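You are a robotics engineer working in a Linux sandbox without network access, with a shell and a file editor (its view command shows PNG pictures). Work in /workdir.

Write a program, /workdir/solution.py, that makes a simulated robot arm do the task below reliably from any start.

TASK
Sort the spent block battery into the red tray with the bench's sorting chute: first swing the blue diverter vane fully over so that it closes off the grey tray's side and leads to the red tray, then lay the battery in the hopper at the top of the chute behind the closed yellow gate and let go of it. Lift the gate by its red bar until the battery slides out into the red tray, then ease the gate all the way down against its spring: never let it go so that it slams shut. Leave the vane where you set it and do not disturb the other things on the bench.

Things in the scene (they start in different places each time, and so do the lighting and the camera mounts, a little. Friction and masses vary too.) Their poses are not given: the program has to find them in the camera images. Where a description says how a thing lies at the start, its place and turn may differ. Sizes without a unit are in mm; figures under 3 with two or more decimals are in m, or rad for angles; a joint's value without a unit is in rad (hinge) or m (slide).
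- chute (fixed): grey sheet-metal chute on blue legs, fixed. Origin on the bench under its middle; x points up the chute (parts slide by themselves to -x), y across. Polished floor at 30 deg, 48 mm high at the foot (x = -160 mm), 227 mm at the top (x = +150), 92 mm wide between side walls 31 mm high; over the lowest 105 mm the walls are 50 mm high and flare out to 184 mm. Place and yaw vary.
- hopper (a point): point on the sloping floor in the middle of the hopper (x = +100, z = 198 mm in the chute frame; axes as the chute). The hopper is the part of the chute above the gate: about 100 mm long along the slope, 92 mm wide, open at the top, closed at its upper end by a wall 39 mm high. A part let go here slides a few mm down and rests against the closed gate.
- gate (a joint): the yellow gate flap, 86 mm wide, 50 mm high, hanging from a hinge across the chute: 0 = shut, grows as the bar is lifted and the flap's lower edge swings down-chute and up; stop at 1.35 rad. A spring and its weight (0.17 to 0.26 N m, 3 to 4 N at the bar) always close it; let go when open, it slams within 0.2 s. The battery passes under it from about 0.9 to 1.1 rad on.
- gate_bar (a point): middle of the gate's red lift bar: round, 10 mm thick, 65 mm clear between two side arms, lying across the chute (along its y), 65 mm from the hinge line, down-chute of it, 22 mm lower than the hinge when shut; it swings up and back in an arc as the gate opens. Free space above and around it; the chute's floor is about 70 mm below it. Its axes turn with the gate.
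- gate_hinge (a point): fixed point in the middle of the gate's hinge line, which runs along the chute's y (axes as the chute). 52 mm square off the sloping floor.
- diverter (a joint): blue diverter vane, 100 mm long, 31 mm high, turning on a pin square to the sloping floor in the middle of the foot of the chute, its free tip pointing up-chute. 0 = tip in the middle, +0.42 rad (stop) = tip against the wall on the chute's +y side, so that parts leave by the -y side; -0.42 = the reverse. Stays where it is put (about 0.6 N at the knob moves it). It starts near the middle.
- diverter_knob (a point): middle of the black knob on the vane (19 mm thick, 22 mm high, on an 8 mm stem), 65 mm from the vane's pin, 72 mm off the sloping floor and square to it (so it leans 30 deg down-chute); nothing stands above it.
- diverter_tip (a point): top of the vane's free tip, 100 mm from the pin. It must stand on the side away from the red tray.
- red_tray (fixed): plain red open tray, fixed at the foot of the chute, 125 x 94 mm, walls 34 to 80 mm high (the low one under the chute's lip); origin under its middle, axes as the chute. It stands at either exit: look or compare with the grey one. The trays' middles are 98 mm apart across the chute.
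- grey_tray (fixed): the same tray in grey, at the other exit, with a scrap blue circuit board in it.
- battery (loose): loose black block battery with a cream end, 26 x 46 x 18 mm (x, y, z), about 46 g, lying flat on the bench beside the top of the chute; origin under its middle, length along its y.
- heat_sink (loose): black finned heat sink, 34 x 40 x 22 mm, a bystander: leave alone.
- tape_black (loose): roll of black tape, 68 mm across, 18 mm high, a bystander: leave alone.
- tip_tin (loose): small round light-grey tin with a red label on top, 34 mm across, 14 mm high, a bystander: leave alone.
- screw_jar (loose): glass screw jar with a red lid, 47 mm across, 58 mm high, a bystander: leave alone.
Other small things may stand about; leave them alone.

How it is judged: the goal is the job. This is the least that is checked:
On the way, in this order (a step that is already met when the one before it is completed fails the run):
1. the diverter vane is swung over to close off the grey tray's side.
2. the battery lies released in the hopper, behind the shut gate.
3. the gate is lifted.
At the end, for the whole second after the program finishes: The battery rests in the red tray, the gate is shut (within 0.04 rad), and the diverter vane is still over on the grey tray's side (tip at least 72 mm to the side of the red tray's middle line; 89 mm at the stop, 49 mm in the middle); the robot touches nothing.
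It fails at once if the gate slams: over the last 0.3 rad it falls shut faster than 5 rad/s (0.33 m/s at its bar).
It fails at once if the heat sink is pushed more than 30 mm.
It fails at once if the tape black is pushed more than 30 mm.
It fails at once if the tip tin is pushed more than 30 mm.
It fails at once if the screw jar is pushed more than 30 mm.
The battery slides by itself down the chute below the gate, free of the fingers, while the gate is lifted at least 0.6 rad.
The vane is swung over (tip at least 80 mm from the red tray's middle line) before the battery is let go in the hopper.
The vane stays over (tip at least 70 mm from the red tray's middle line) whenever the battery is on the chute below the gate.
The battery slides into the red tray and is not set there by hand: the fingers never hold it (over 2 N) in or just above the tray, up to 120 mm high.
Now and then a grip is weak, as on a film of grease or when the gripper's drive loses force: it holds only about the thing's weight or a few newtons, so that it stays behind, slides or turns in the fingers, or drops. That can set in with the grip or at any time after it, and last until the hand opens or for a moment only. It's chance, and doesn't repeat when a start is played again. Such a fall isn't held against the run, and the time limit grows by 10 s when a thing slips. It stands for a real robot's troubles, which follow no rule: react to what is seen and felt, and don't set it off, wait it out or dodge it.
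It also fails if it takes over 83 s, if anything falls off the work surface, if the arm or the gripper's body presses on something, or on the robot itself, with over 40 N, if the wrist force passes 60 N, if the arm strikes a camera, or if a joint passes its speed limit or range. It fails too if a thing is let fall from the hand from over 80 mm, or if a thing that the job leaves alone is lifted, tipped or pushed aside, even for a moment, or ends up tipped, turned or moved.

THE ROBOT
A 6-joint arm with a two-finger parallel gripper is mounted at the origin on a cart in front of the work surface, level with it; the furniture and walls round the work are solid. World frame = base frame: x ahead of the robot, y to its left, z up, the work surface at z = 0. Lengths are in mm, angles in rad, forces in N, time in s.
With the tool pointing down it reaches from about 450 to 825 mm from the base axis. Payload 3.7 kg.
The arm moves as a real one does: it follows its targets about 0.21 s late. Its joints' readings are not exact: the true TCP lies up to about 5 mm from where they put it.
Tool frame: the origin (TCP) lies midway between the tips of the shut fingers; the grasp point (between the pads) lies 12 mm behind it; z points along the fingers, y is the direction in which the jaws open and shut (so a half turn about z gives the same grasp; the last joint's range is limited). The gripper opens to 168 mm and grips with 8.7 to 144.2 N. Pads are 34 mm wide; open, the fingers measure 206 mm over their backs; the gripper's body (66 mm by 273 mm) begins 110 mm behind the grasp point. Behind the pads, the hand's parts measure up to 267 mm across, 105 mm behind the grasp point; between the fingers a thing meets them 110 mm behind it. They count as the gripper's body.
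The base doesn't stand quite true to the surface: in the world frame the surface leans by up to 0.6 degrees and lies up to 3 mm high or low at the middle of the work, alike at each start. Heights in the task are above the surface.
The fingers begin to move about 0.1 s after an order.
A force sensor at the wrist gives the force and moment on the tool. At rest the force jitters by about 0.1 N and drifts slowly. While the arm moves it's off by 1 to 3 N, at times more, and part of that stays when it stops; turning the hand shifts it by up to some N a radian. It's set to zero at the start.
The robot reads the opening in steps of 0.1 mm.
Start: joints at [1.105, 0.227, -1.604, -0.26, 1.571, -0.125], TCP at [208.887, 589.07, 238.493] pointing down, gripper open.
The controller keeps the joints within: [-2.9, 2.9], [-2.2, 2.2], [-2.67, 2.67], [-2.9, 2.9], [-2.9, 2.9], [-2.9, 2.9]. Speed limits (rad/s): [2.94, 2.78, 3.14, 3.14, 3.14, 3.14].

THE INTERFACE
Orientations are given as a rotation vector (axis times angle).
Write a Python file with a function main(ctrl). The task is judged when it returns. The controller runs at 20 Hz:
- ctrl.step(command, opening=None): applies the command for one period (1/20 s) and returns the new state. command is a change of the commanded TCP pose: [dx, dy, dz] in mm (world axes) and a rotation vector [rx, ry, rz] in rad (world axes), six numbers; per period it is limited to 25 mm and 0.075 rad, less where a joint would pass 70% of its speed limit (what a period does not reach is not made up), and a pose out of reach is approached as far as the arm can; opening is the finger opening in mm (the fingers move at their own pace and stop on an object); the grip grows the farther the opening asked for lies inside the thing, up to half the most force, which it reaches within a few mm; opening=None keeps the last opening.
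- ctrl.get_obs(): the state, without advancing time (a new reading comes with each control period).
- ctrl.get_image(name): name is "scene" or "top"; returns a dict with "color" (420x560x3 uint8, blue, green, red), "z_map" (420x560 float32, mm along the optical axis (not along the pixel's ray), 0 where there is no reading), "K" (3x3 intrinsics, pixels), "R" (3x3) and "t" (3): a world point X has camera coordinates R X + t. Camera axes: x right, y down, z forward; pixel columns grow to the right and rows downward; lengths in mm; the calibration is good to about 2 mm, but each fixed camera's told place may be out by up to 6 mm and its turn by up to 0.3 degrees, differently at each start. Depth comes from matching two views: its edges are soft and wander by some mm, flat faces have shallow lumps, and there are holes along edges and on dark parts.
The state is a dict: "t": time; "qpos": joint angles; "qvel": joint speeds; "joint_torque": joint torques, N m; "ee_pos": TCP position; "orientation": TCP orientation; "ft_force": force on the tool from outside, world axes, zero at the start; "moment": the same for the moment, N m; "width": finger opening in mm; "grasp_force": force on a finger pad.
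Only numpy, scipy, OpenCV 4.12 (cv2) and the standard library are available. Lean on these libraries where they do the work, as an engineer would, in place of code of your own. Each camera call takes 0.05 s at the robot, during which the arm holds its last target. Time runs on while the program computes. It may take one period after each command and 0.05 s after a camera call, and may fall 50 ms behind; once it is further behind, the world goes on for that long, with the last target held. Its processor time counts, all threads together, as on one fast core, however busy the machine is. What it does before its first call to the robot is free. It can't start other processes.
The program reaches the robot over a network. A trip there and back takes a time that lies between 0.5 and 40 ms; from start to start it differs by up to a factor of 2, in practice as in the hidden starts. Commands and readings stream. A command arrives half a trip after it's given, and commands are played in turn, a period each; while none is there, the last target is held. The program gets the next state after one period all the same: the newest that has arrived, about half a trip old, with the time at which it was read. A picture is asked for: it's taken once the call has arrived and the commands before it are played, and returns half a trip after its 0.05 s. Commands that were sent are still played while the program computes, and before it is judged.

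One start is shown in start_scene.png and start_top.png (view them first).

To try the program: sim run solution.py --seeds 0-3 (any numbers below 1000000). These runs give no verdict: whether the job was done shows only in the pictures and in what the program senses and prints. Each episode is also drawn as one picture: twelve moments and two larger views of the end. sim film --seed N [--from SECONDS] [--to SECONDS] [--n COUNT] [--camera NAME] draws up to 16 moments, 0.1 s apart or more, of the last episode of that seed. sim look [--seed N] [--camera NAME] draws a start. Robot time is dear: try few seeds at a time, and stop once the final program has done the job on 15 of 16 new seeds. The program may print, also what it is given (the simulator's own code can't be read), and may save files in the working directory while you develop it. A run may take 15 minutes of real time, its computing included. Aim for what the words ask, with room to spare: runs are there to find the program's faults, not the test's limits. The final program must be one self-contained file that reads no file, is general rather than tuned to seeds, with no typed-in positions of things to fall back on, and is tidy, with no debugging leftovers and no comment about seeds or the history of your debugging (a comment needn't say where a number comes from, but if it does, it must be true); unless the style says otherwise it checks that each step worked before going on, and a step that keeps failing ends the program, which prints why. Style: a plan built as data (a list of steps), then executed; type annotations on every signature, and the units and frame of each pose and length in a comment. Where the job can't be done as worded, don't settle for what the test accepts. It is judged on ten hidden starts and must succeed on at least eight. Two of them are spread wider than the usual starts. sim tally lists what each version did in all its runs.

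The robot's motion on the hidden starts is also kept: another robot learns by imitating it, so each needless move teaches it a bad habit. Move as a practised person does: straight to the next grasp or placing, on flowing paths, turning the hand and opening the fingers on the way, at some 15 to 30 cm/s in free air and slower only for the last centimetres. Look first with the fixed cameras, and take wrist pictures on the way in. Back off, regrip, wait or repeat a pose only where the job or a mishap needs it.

View /workdir/start_scene.png

View /workdir/start_top.png

```bash
cd /workdir; ls -la; sim --help; sim run --help; sim look --help; sim film --help; nproc; python3 -c "import matplotlib; print(matplotlib.__version__)"; python3 --version
```

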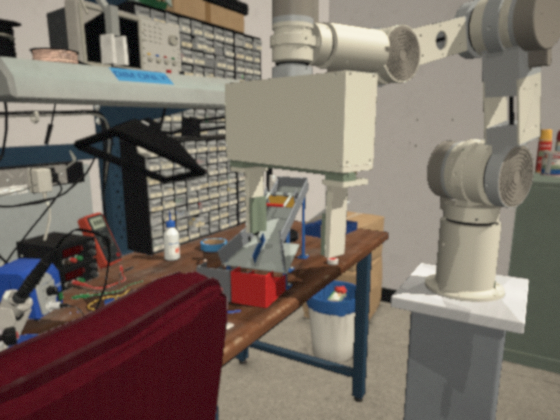

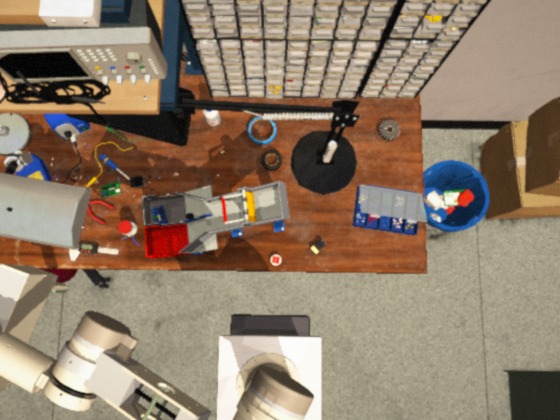

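```text
total 748
drwxr-xr-x  3 agent agent   4096 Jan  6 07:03 .
drwxr-xr-x 23 root  root    4096 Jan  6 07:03 ..
drwxr-xr-x  2 agent agent   4096 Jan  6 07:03 pics
-rw-r--r--  1 agent agent 352142 Jan  1  1970 start_scene.png
-rw-r--r--  1 agent agent 397960 Jan  1  1970 start_top.png
usage: sim [-h] {run,look,film,tally} ...

positional arguments:
  {run,look,film,tally}

options:
  -h, --help            show this help message and exit
usage: sim run [-h] [--seeds SEEDS] [--film] program

positional arguments:
  program

options:
  -h, --help     show this help message and exit
  --seeds SEEDS
  --film
usage: sim look [-h] [--seed SEED] [--camera CAMERA]

options:
  -h, --help       show this help message and exit
  --seed SEED
  --camera CAMERA
usage: sim film [-h] [--seed SEED] [--from START] [--to STOP] [--n N]
                [--camera CAMERA]

options:
  -h, --help       show this help message and exit
  --seed SEED
  --from START
  --to STOP
  --n N
  --camera CAMERA
4
Python 3.13.15
Traceback (most recent call last):
  File "<string>", line 1, in <module>
    import matplotlib; print(matplotlib.__version__)
    ^^^^^^^^^^^^^^^^^
ModuleNotFoundError: No module named 'matplotlib'
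```

```bash
cd /workdir; mkdir -p data; cat > cap.py <<'E'
import numpy as np, pickle, time, os
def main(ctrl):
    o=ctrl.get_obs()
    d={'obs':o,'top':[ctrl.get_image('top') for _ in range(3)],'scene':[ctrl.get_image('scene') for _ in range(2)]}
    n=len(os.listdir('/workdir/data'))
    pickle.dump(d,open(f'/workdir/data/s{n}_{int(time.time()*1000)%100000}.pkl','wb'))
    print(o, ctrl.get_obs()['t'])
    for k in('top','scene'):
        i=d[k][0]; print(k,i['K'],i['R'],i['t'],-np.array(i['R']).T@i['t'])
E
time sim run cap.py --seeds 0-1; ls data pics
```

```text
seed 0: ran (1.67 s)
  peaks (forces smoothed over 0.04 s; joint_speed as a share of its limit): {'wrist_N': 0.03, 'joint_speed': 0.0}
  printed:
    {'t': 0.0, 'qpos': array([ 1.10489484,  0.22722931, -1.60423029, -0.25952421,  1.57079841,
           -0.12510643]), 'qvel': array([ 1.59643763e-03, -1.10471213e-03, -3.24038872e-03, -1.37874063e-03,
           -2.86151909e-03, -8.54222212e-05]), 'joint_torque': array([ 2.11632672e-01, -4.47388771e+01,  3.70104952e+01, -8.79295231e+00,
            9.26435577e-03,  4.44033158e-03]), 'ee_pos': array([208.79741791, 588.88488447, 237.97672345]), 'orientation': array([ 2.56553172e+00,  1.81226189e+00, -1.58005257e-03]), 'ft_force': array([0., 0., 0.]), 'moment': array([-4.58963862e-05, -6.45776816e-04,  3.90637112e-04]), 'grasp_force': 0.0, 'width': 168.046} 0.3583
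    top [[454.35528488   0.         267.63395163]
     [  0.         454.35528488 209.36001856]
     [  0.           0.           1.        ]] [[ 0.00256781 -0.99994792  0.0098774 ]
     [-0.98225763 -0.00437435 -0.1874855 ]
     [ 0.18751894 -0.00922072 -0.98221771]] [  32.36838045  573.09899204 1356.90138305] [ 308.4030333    47.3852418  1439.90060003]
    scene [[443.37649897   0.         281.33322016]
     [  0.         443.37649897 219.74934803]
     [  0.           0.           1.        ]] [[-0.87787759 -0.47827879 -0.0240902 ]
     [-0.07553195  0.18796267 -0.97926756]
     [ 0.47289096 -0.85785747 -0.20113355]] [ 461.89802343  177.1760369  1179.41579383] [-138.86269528 1199.38419118  421.85004518]
seed 1: ran (1.69 s)
  peaks (forces smoothed over 0.04 s; joint_speed as a share of its limit): {'wrist_N': 0.03, 'joint_speed': 0.0}
  printed:
    {'t': 0.0, 'qpos': array([ 1.10489786,  0.22723207, -1.6042345 , -0.25952721,  1.57079926,
           -0.12509845]), 'qvel': array([-7.80966649e-04,  5.71192081e-04, -2.73332937e-03, -9.09914318e-05,
            3.75405492e-03,  2.91431601e-03]), 'joint_torque': array([ 2.14036511e-01, -4.47534131e+01,  3.70159816e+01, -8.79130609e+00,
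            2.15137881e-02,  1.03290815e-02]), 'ee_pos': array([208.79498561, 588.88480445, 237.97340883]), 'orientation': array([ 2.56553530e+00,  1.81225488e+00, -1.58617712e-03]), 'ft_force': array([0., 0., 0.]), 'moment': array([0.00748492, 0.00498966, 0.0028204 ]), 'grasp_force': 0.0, 'width': 168.046} 0.3833
    top [[454.35528488   0.         267.63395163]
     [  0.         454.35528488 209.36001856]
     [  0.           0.           1.        ]] [[-0.0190968  -0.99975612  0.01109115]
     [-0.98638126  0.01702646 -0.1635913 ]
     [ 0.16336256 -0.01406417 -0.98646585]] [  26.61646779  538.20578426 1366.23702   ] [ 308.19241566   36.66122358 1435.49673876]
    scene [[443.37649897   0.         281.33322016]
     [  0.         443.37649897 219.74934803]
     [  0.           0.           1.        ]] [[-0.86438573 -0.50281727 -0.0034799 ]
     [-0.10071268  0.1799058  -0.97851462]
     [ 0.4926401  -0.8454636  -0.20614809]] [ 507.7426133   183.86502264 1177.53785779] [-122.69935801 1217.78876416  424.42868406]
2 run
data:
s0_8819.pkl
s1_9210.pkl

pics:

real	0m9.374s
user	0m0.032s
sys	0m0.000s
```

```bash
cd /workdir; sim run cap.py --seeds 2-11 >/dev/null; ls -t data; cat > v.py <<'E'
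import numpy as np,pickle,glob,cv2
fs=sorted(glob.glob('data/s*.pkl'),key=lambda f:int(f.split('/s')[1].split('_')[0]))
D=[pickle.load(open(f,'rb')) for f in fs]
def cloud(im):
    z=im['z_map'];K=im['K'];v,u=np.indices(z.shape)
    P=np.dstack([(u-K[0,2])/K[0,0]*z,(v-K[1,2])/K[1,1]*z,z])
    return (P-im['t'])@im['R']
if __name__=='__main__':
    T=[];
    for d in D:
        T.append(cv2.resize(d['top'][0]['color'][130:290,110:370],None,fx=2.5,fy=2.5,interpolation=cv2.INTER_CUBIC))
    cv2.imwrite('a.png',np.vstack([np.hstack(T[i:i+3]) for i in range(0,12,3)]))
    d=D[0];im=d['top'][0];P=cloud(im)
    h=cv2.applyColorMap(np.clip((P[...,2]+20)/300*255,0,255).astype('u1'),cv2.COLORMAP_TURBO);h[im['z_map']==0]=0
    f=lambda a:cv2.resize(a[140:280,110:350],None,fx=6,fy=6,interpolation=cv2.INTER_NEAREST)
    cv2.imwrite('b.png',np.vstack([f(im['color']),f(h)]))
    im=d['scene'][0];P=cloud(im)
    h=cv2.applyColorMap(np.clip((P[...,2]+20)/300*255,0,255).astype('u1'),cv2.COLORMAP_TURBO);h[im['z_map']==0]=0
    f=lambda a:cv2.resize(a[160:330,170:390],None,fx=5,fy=5,interpolation=cv2.INTER_NEAREST)
    cv2.imwrite('c.png',np.vstack([f(im['color']),f(h)]))
E
python3 v.py
```

View /workdir/a.png

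View /workdir/b.png

View /workdir/c.png

```text
s11_58004.pkl
s10_53752.pkl
s9_52444.pkl
s8_49313.pkl
s7_46371.pkl
s6_45174.pkl
s5_36485.pkl
s4_36241.pkl
s3_34675.pkl
s2_34373.pkl
s1_9210.pkl
s0_8819.pkl
```

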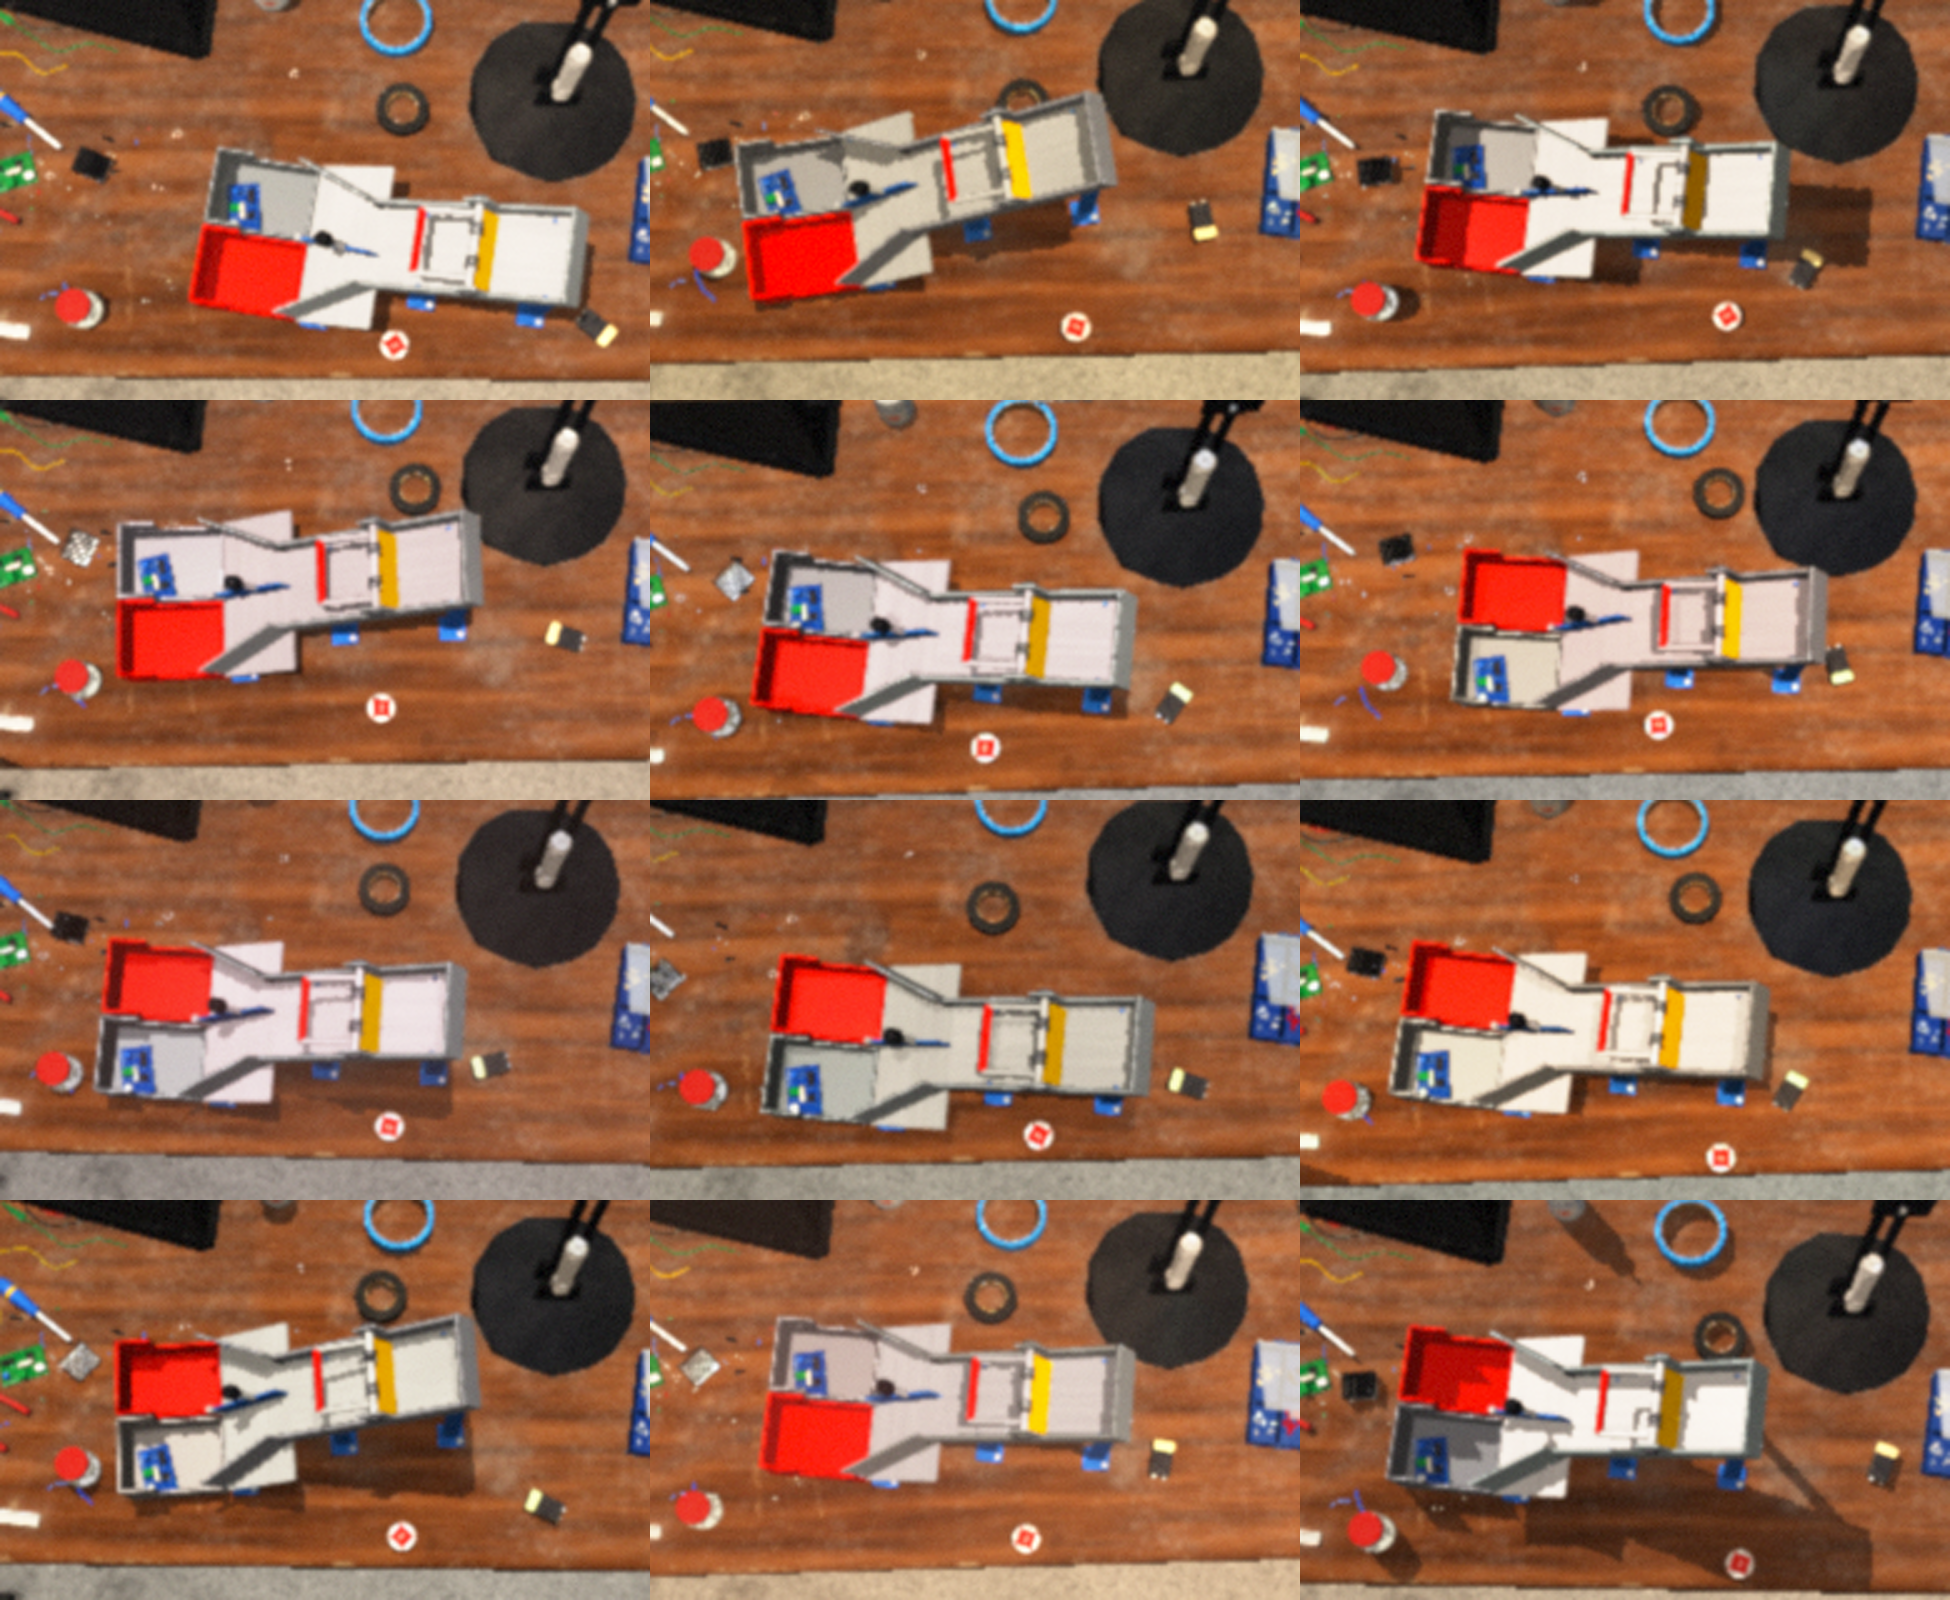

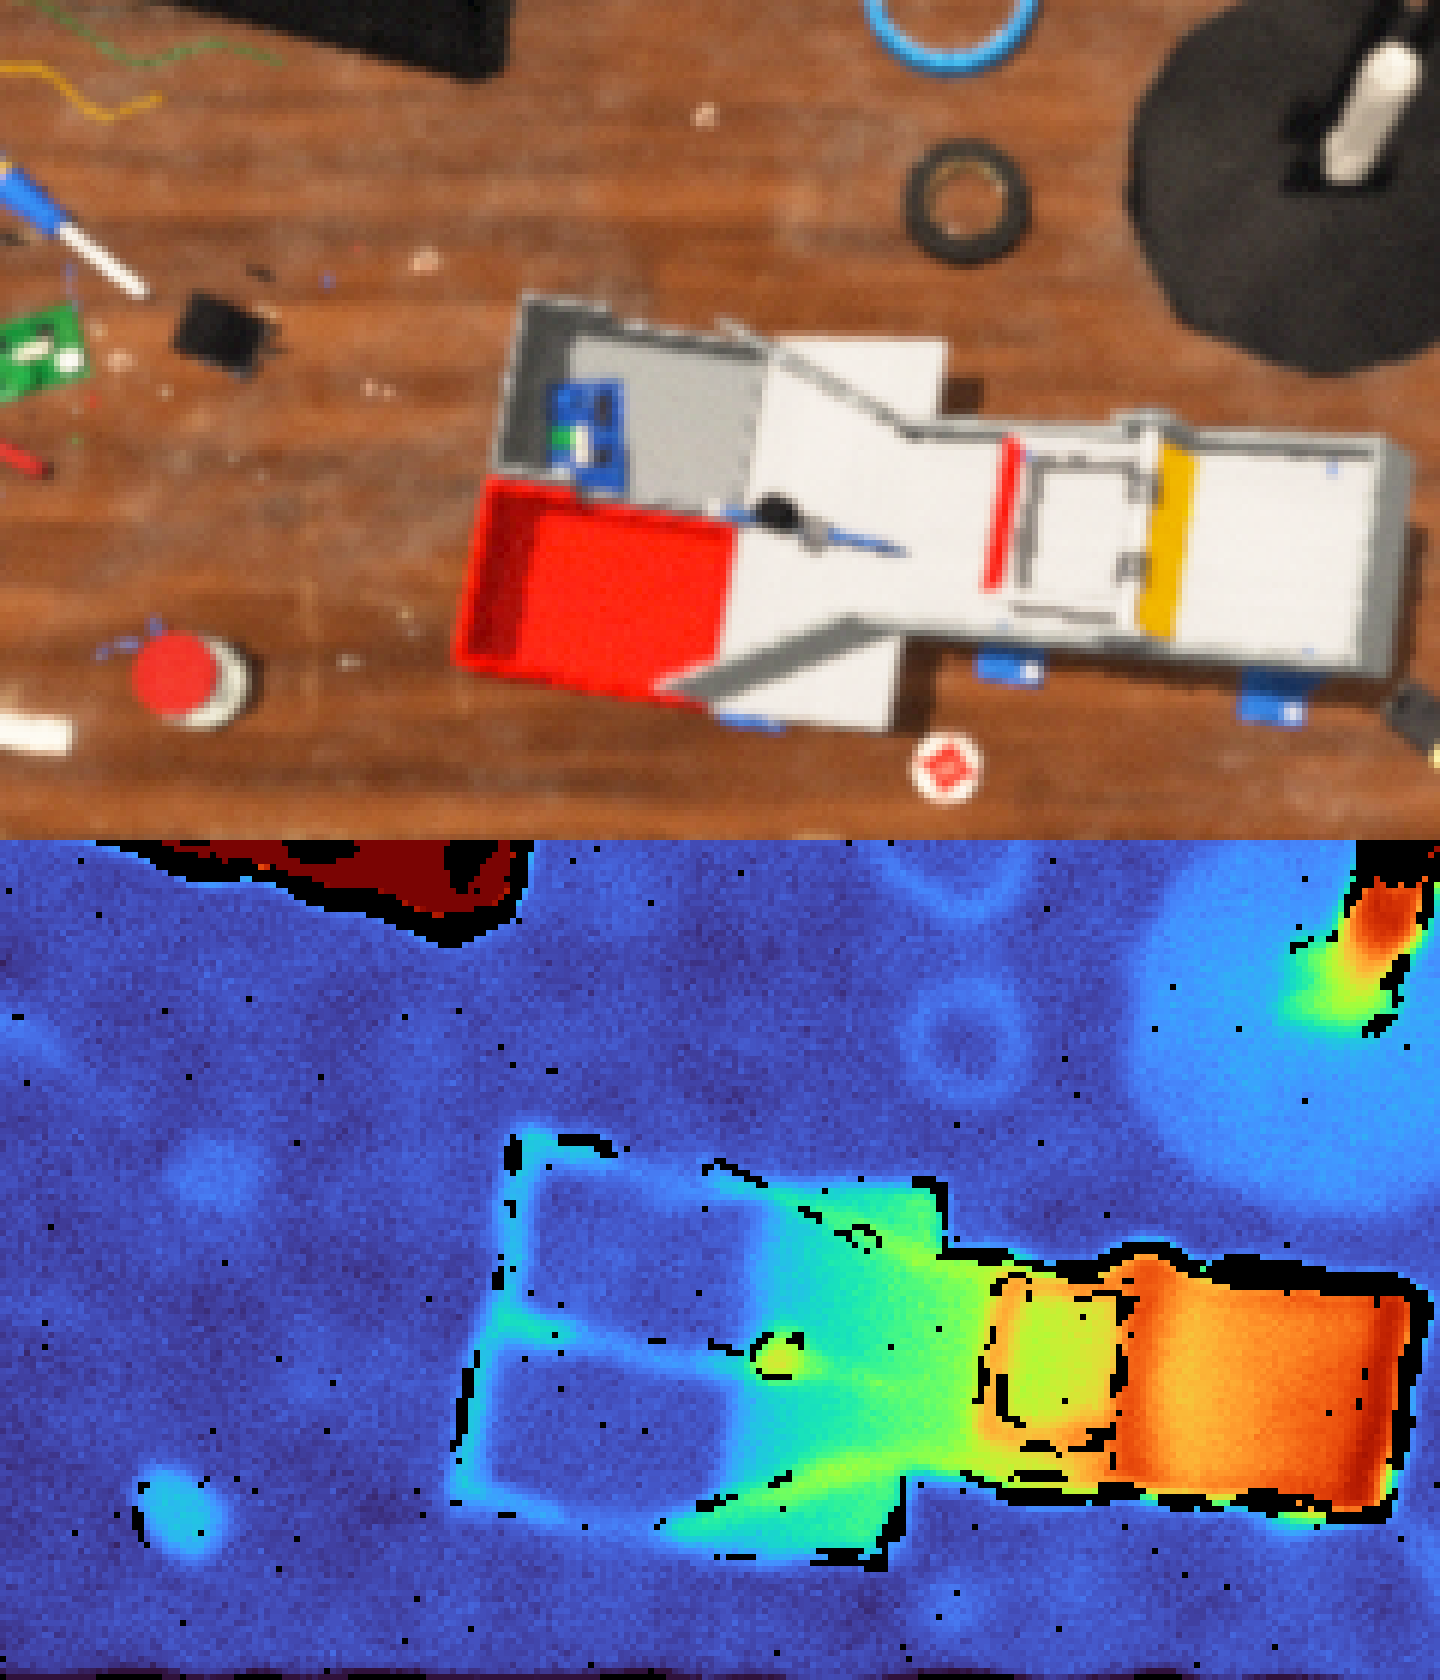

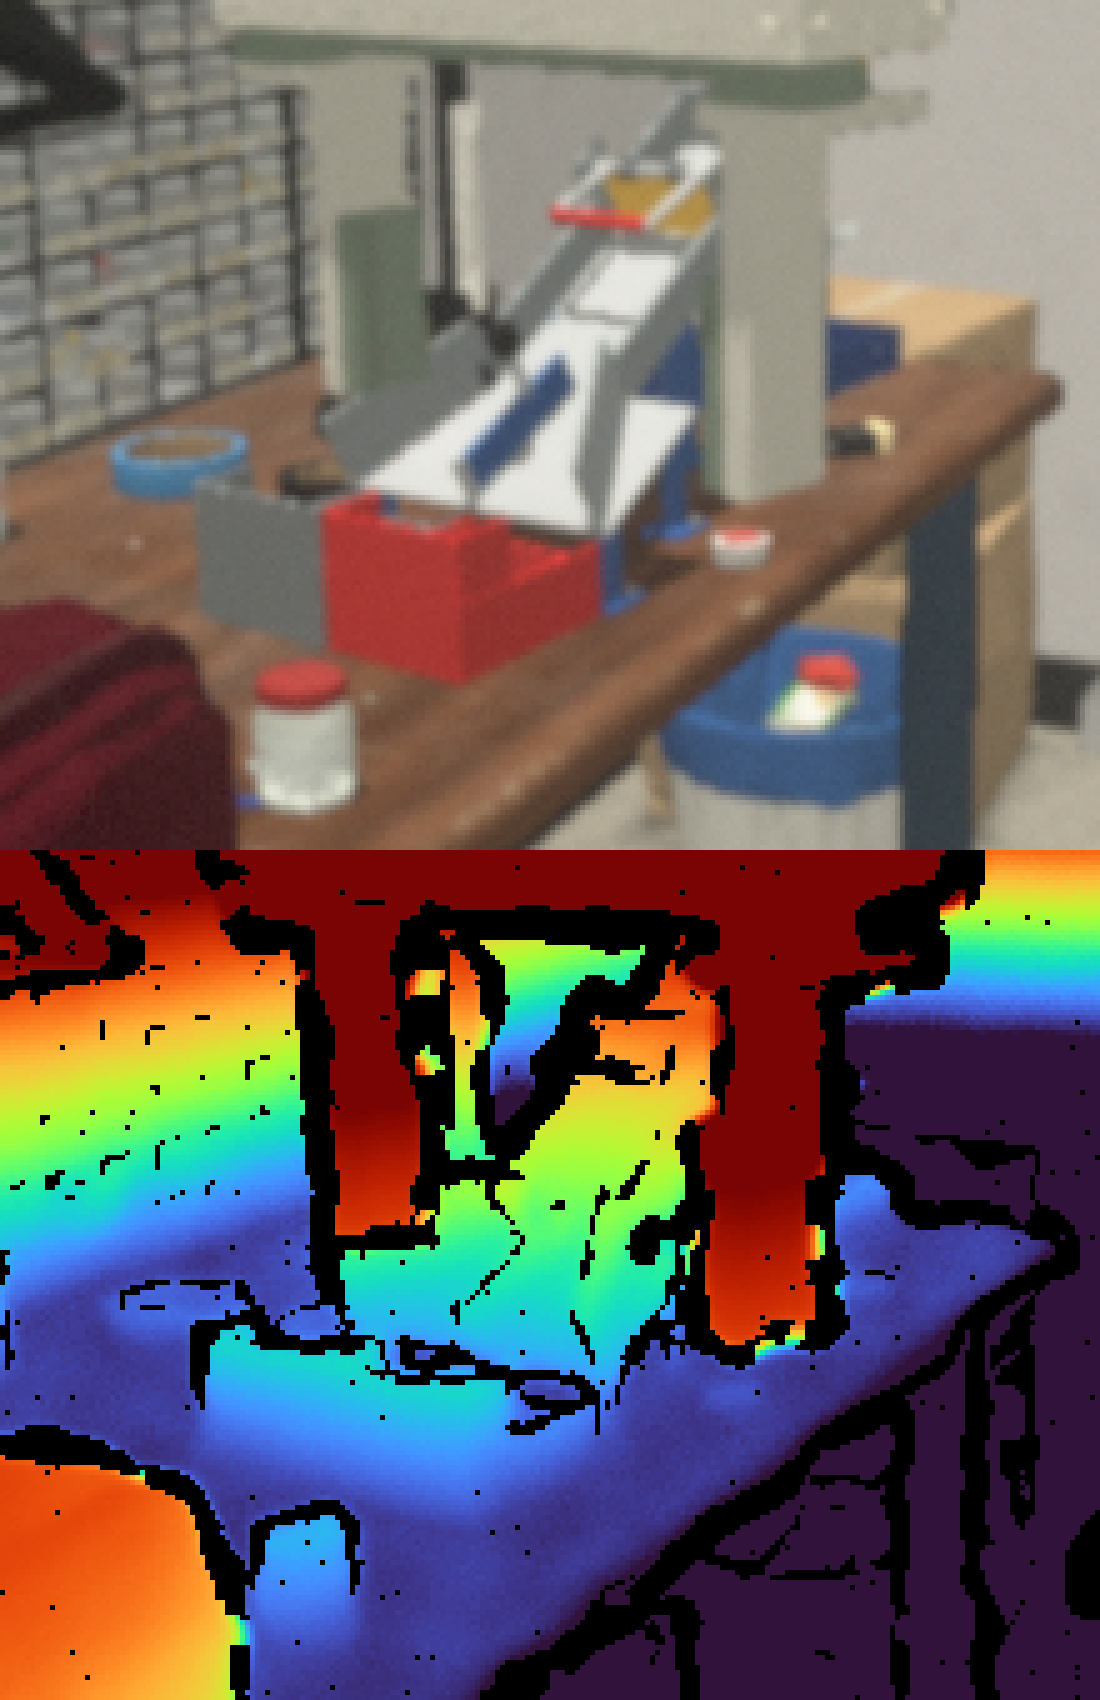

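```bash
cd /workdir; cat > m1.py <<'E'
from v import *
np.set_printoptions(precision=2,suppress=True,linewidth=150)
def plane(Q,th=(15,8,5,4)):
    A=np.c_[Q[:,0]-620,Q[:,1],np.ones(len(Q))];c=np.array([0,0,np.median(Q[:,2])])
    for t in th:
        k=abs(A@c-Q[:,2])<t;c=np.linalg.lstsq(A[k],Q[k,2],rcond=None)[0]
    return c,k.sum(),(A@c-Q[:,2])[k].std()
R=[]
for d in D:
    r=[]
    for n in('top','scene'):
        im=d[n][0];P=cloud(im);m=(im['z_map']>0)&(abs(P[...,2])<25)&(P[...,0]>450)&(P[...,0]<950)&(abs(P[...,1])<500)
        c,k,s=plane(P[m]);r+=[np.degrees(c[0]),np.degrees(c[1]),c[2],k,s]
    R.append(r);print(np.array(r))
print(np.mean(R,0),np.std(R,0))
d=D[0];print('temporal',np.std((d['top'][0]['z_map']-d['top'][1]['z_map'])[150:180,200:230]),np.std((d['top'][0]['color'].astype(float)-d['top'][1]['color'])[150:180,200:230]))
# plan view of everything
img=np.zeros((800,1000),'f4')-100
for d in D[:1]:
  for n in('top','scene'):
    im=d[n][0];P=cloud(im)[im['z_map']>0]
    r=((1300-P[:,0])/2).astype(int);c=((1000-P[:,1])/2).astype(int);k=(r>0)&(r<799)&(c>0)&(c<999)
    np.maximum.at(img,(r[k],c[k]),P[k,2])
img=cv2.dilate(img,np.ones((2,2)))
h=cv2.applyColorMap(np.clip((img+100)/900*255,0,255).astype('u1'),cv2.COLORMAP_TURBO)
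for x in range(0,1300,200):cv2.line(h,(0,(1300-x)//2),(999,(1300-x)//2),(255,255,255));cv2.putText(h,str(x),(0,(1300-x)//2),0,.5,(255,255,255))
for y in range(-800,1000,200):cv2.line(h,((1000-y)//2,0),((1000-y)//2,799),(255,255,255));cv2.putText(h,str(y),((1000-y)//2,20),0,.5,(255,255,255))
cv2.imwrite('a.png',h)
E
python3 m1.py; sim look --seed 0 --camera foo; sim look --seed 0
```

View /workdir/a.png

```text
[    0.04    -0.41     6.95 14172.       2.21    -0.62    -0.81     1.53  2672.       2.1 ]
[    0.06    -0.22    -2.91 13616.       2.19     0.23    -0.46    -0.27  2985.       2.07]
[    0.07    -0.18    10.3  13278.       2.19     0.87    -0.3     -3.28  2807.       2.1 ]
[   -0.16    -0.66     5.73 13316.       2.19     0.34    -0.85     7.89  3377.       1.98]
[   -0.24    -0.39    -9.06 13366.       2.19     0.14    -0.43     4.8   3213.       2.19]
[   -0.24    -0.51     0.5  12876.       2.21    -0.01    -0.4      7.45  2762.       2.07]
[    0.12    -0.56     2.01 12958.       2.2      0.55    -0.74    10.89  3096.       2.14]
[    0.26    -0.4      8.69 14907.       2.18    -0.34    -0.55     1.11  2258.       2.07]
[   -0.18    -0.33    -0.48 13387.       2.18     0.1     -0.62     8.31  2658.       2.13]
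[    0.03    -0.48     9.25 13541.       2.19     0.41    -0.2      2.1   2635.       2.09]
[    0.01    -0.13    -4.02 12656.       2.21     0.62    -0.36     7.43  2181.       2.12]
[   -0.32    -0.43    -2.43 12991.       2.19     0.      -0.56     2.59  2859.       2.14]
[   -0.05    -0.39     2.05 13422.       2.19     0.19    -0.52     4.21  2791.92     2.1 ] [  0.17   0.15   5.88 587.49   0.01   0.39   0.2    4.04 337.91   0.05]
temporal 85.81485 2.8995259770576935
picture: /workdir/pics/look_2.png
refused: cameras: scene, top
```

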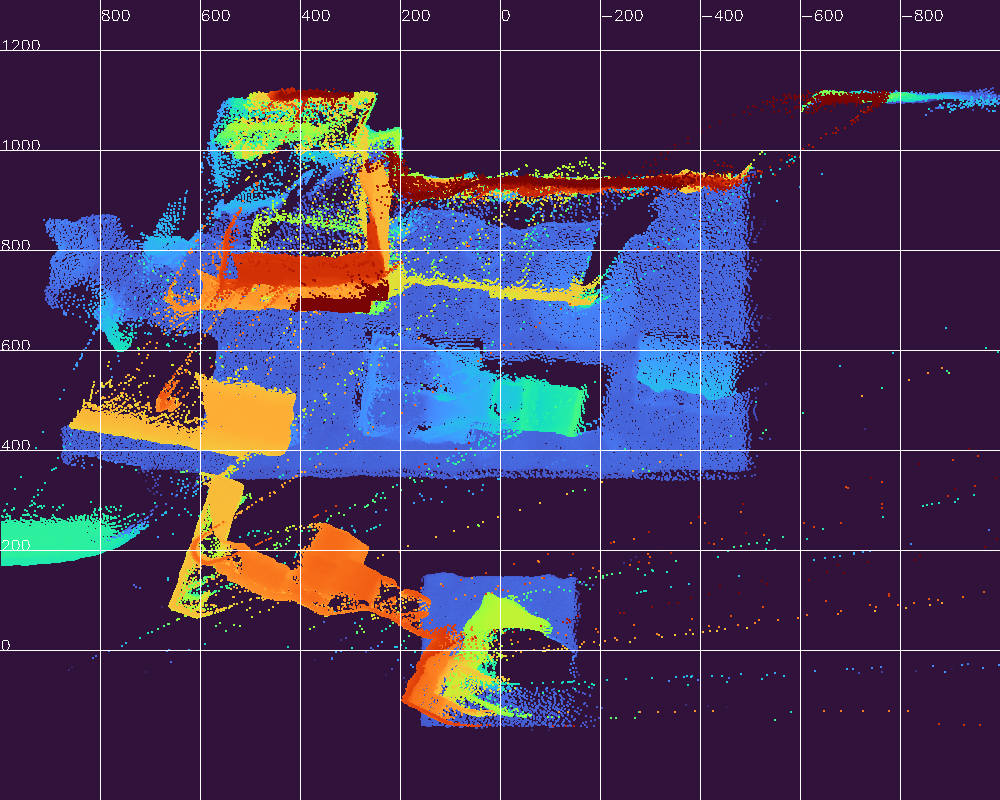

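View /workdir/pics/look_2.png

```bash
cd /workdir; cat > m2.py <<'E'
from v import *
def view(P,C,ax,lo,hi):
    img=np.zeros((int(hi[1]-lo[1])//2*1+1,int(hi[0]-lo[0])//2+1,3),'u1')+255
    c=((P[:,ax[0]]-lo[0])/2).astype(int);r=((hi[1]-P[:,ax[1]])/2).astype(int);k=(c>=0)&(r>=0)&(c<img.shape[1])&(r<img.shape[0])
    img[r[k],c[k]]=C[k]
    img=cv2.resize(img,None,fx=1.6,fy=1.6,interpolation=0)
    for a in range(int(lo[0]),int(hi[0]),100):
        x=int((a-lo[0])*.8);cv2.line(img,(x,0),(x,2000),(200,200,200));cv2.putText(img,str(a),(x,12),0,.4,(0,0,255))
    for a in range(int(lo[1]),int(hi[1]),100):
        x=int((hi[1]-a)*.8);cv2.line(img,(0,x),(2000,x),(200,200,200));cv2.putText(img,str(a),(0,x),0,.4,(0,0,255))
    return img
P=[];C=[]
for d in D[:3]:
  for n in('top','scene'):
    im=d[n][0];m=im['z_map']>0;P.append(cloud(im)[m]);C.append((im['color'][m]*.7).astype('u1'))
P=np.vstack(P);C=np.vstack(C)
k=(P[:,1]>-400)&(P[:,1]<900);a=view(P[k],C[k],(0,2),(-200,-100),(1000,1000))
k=(P[:,0]>350)&(P[:,0]<790);b=view(P[k],C[k],(1,2),(-400,-100),(900,1000))
cv2.imwrite('a.png',np.hstack([a,b]))
E
python3 m2.py
```

View /workdir/a.png

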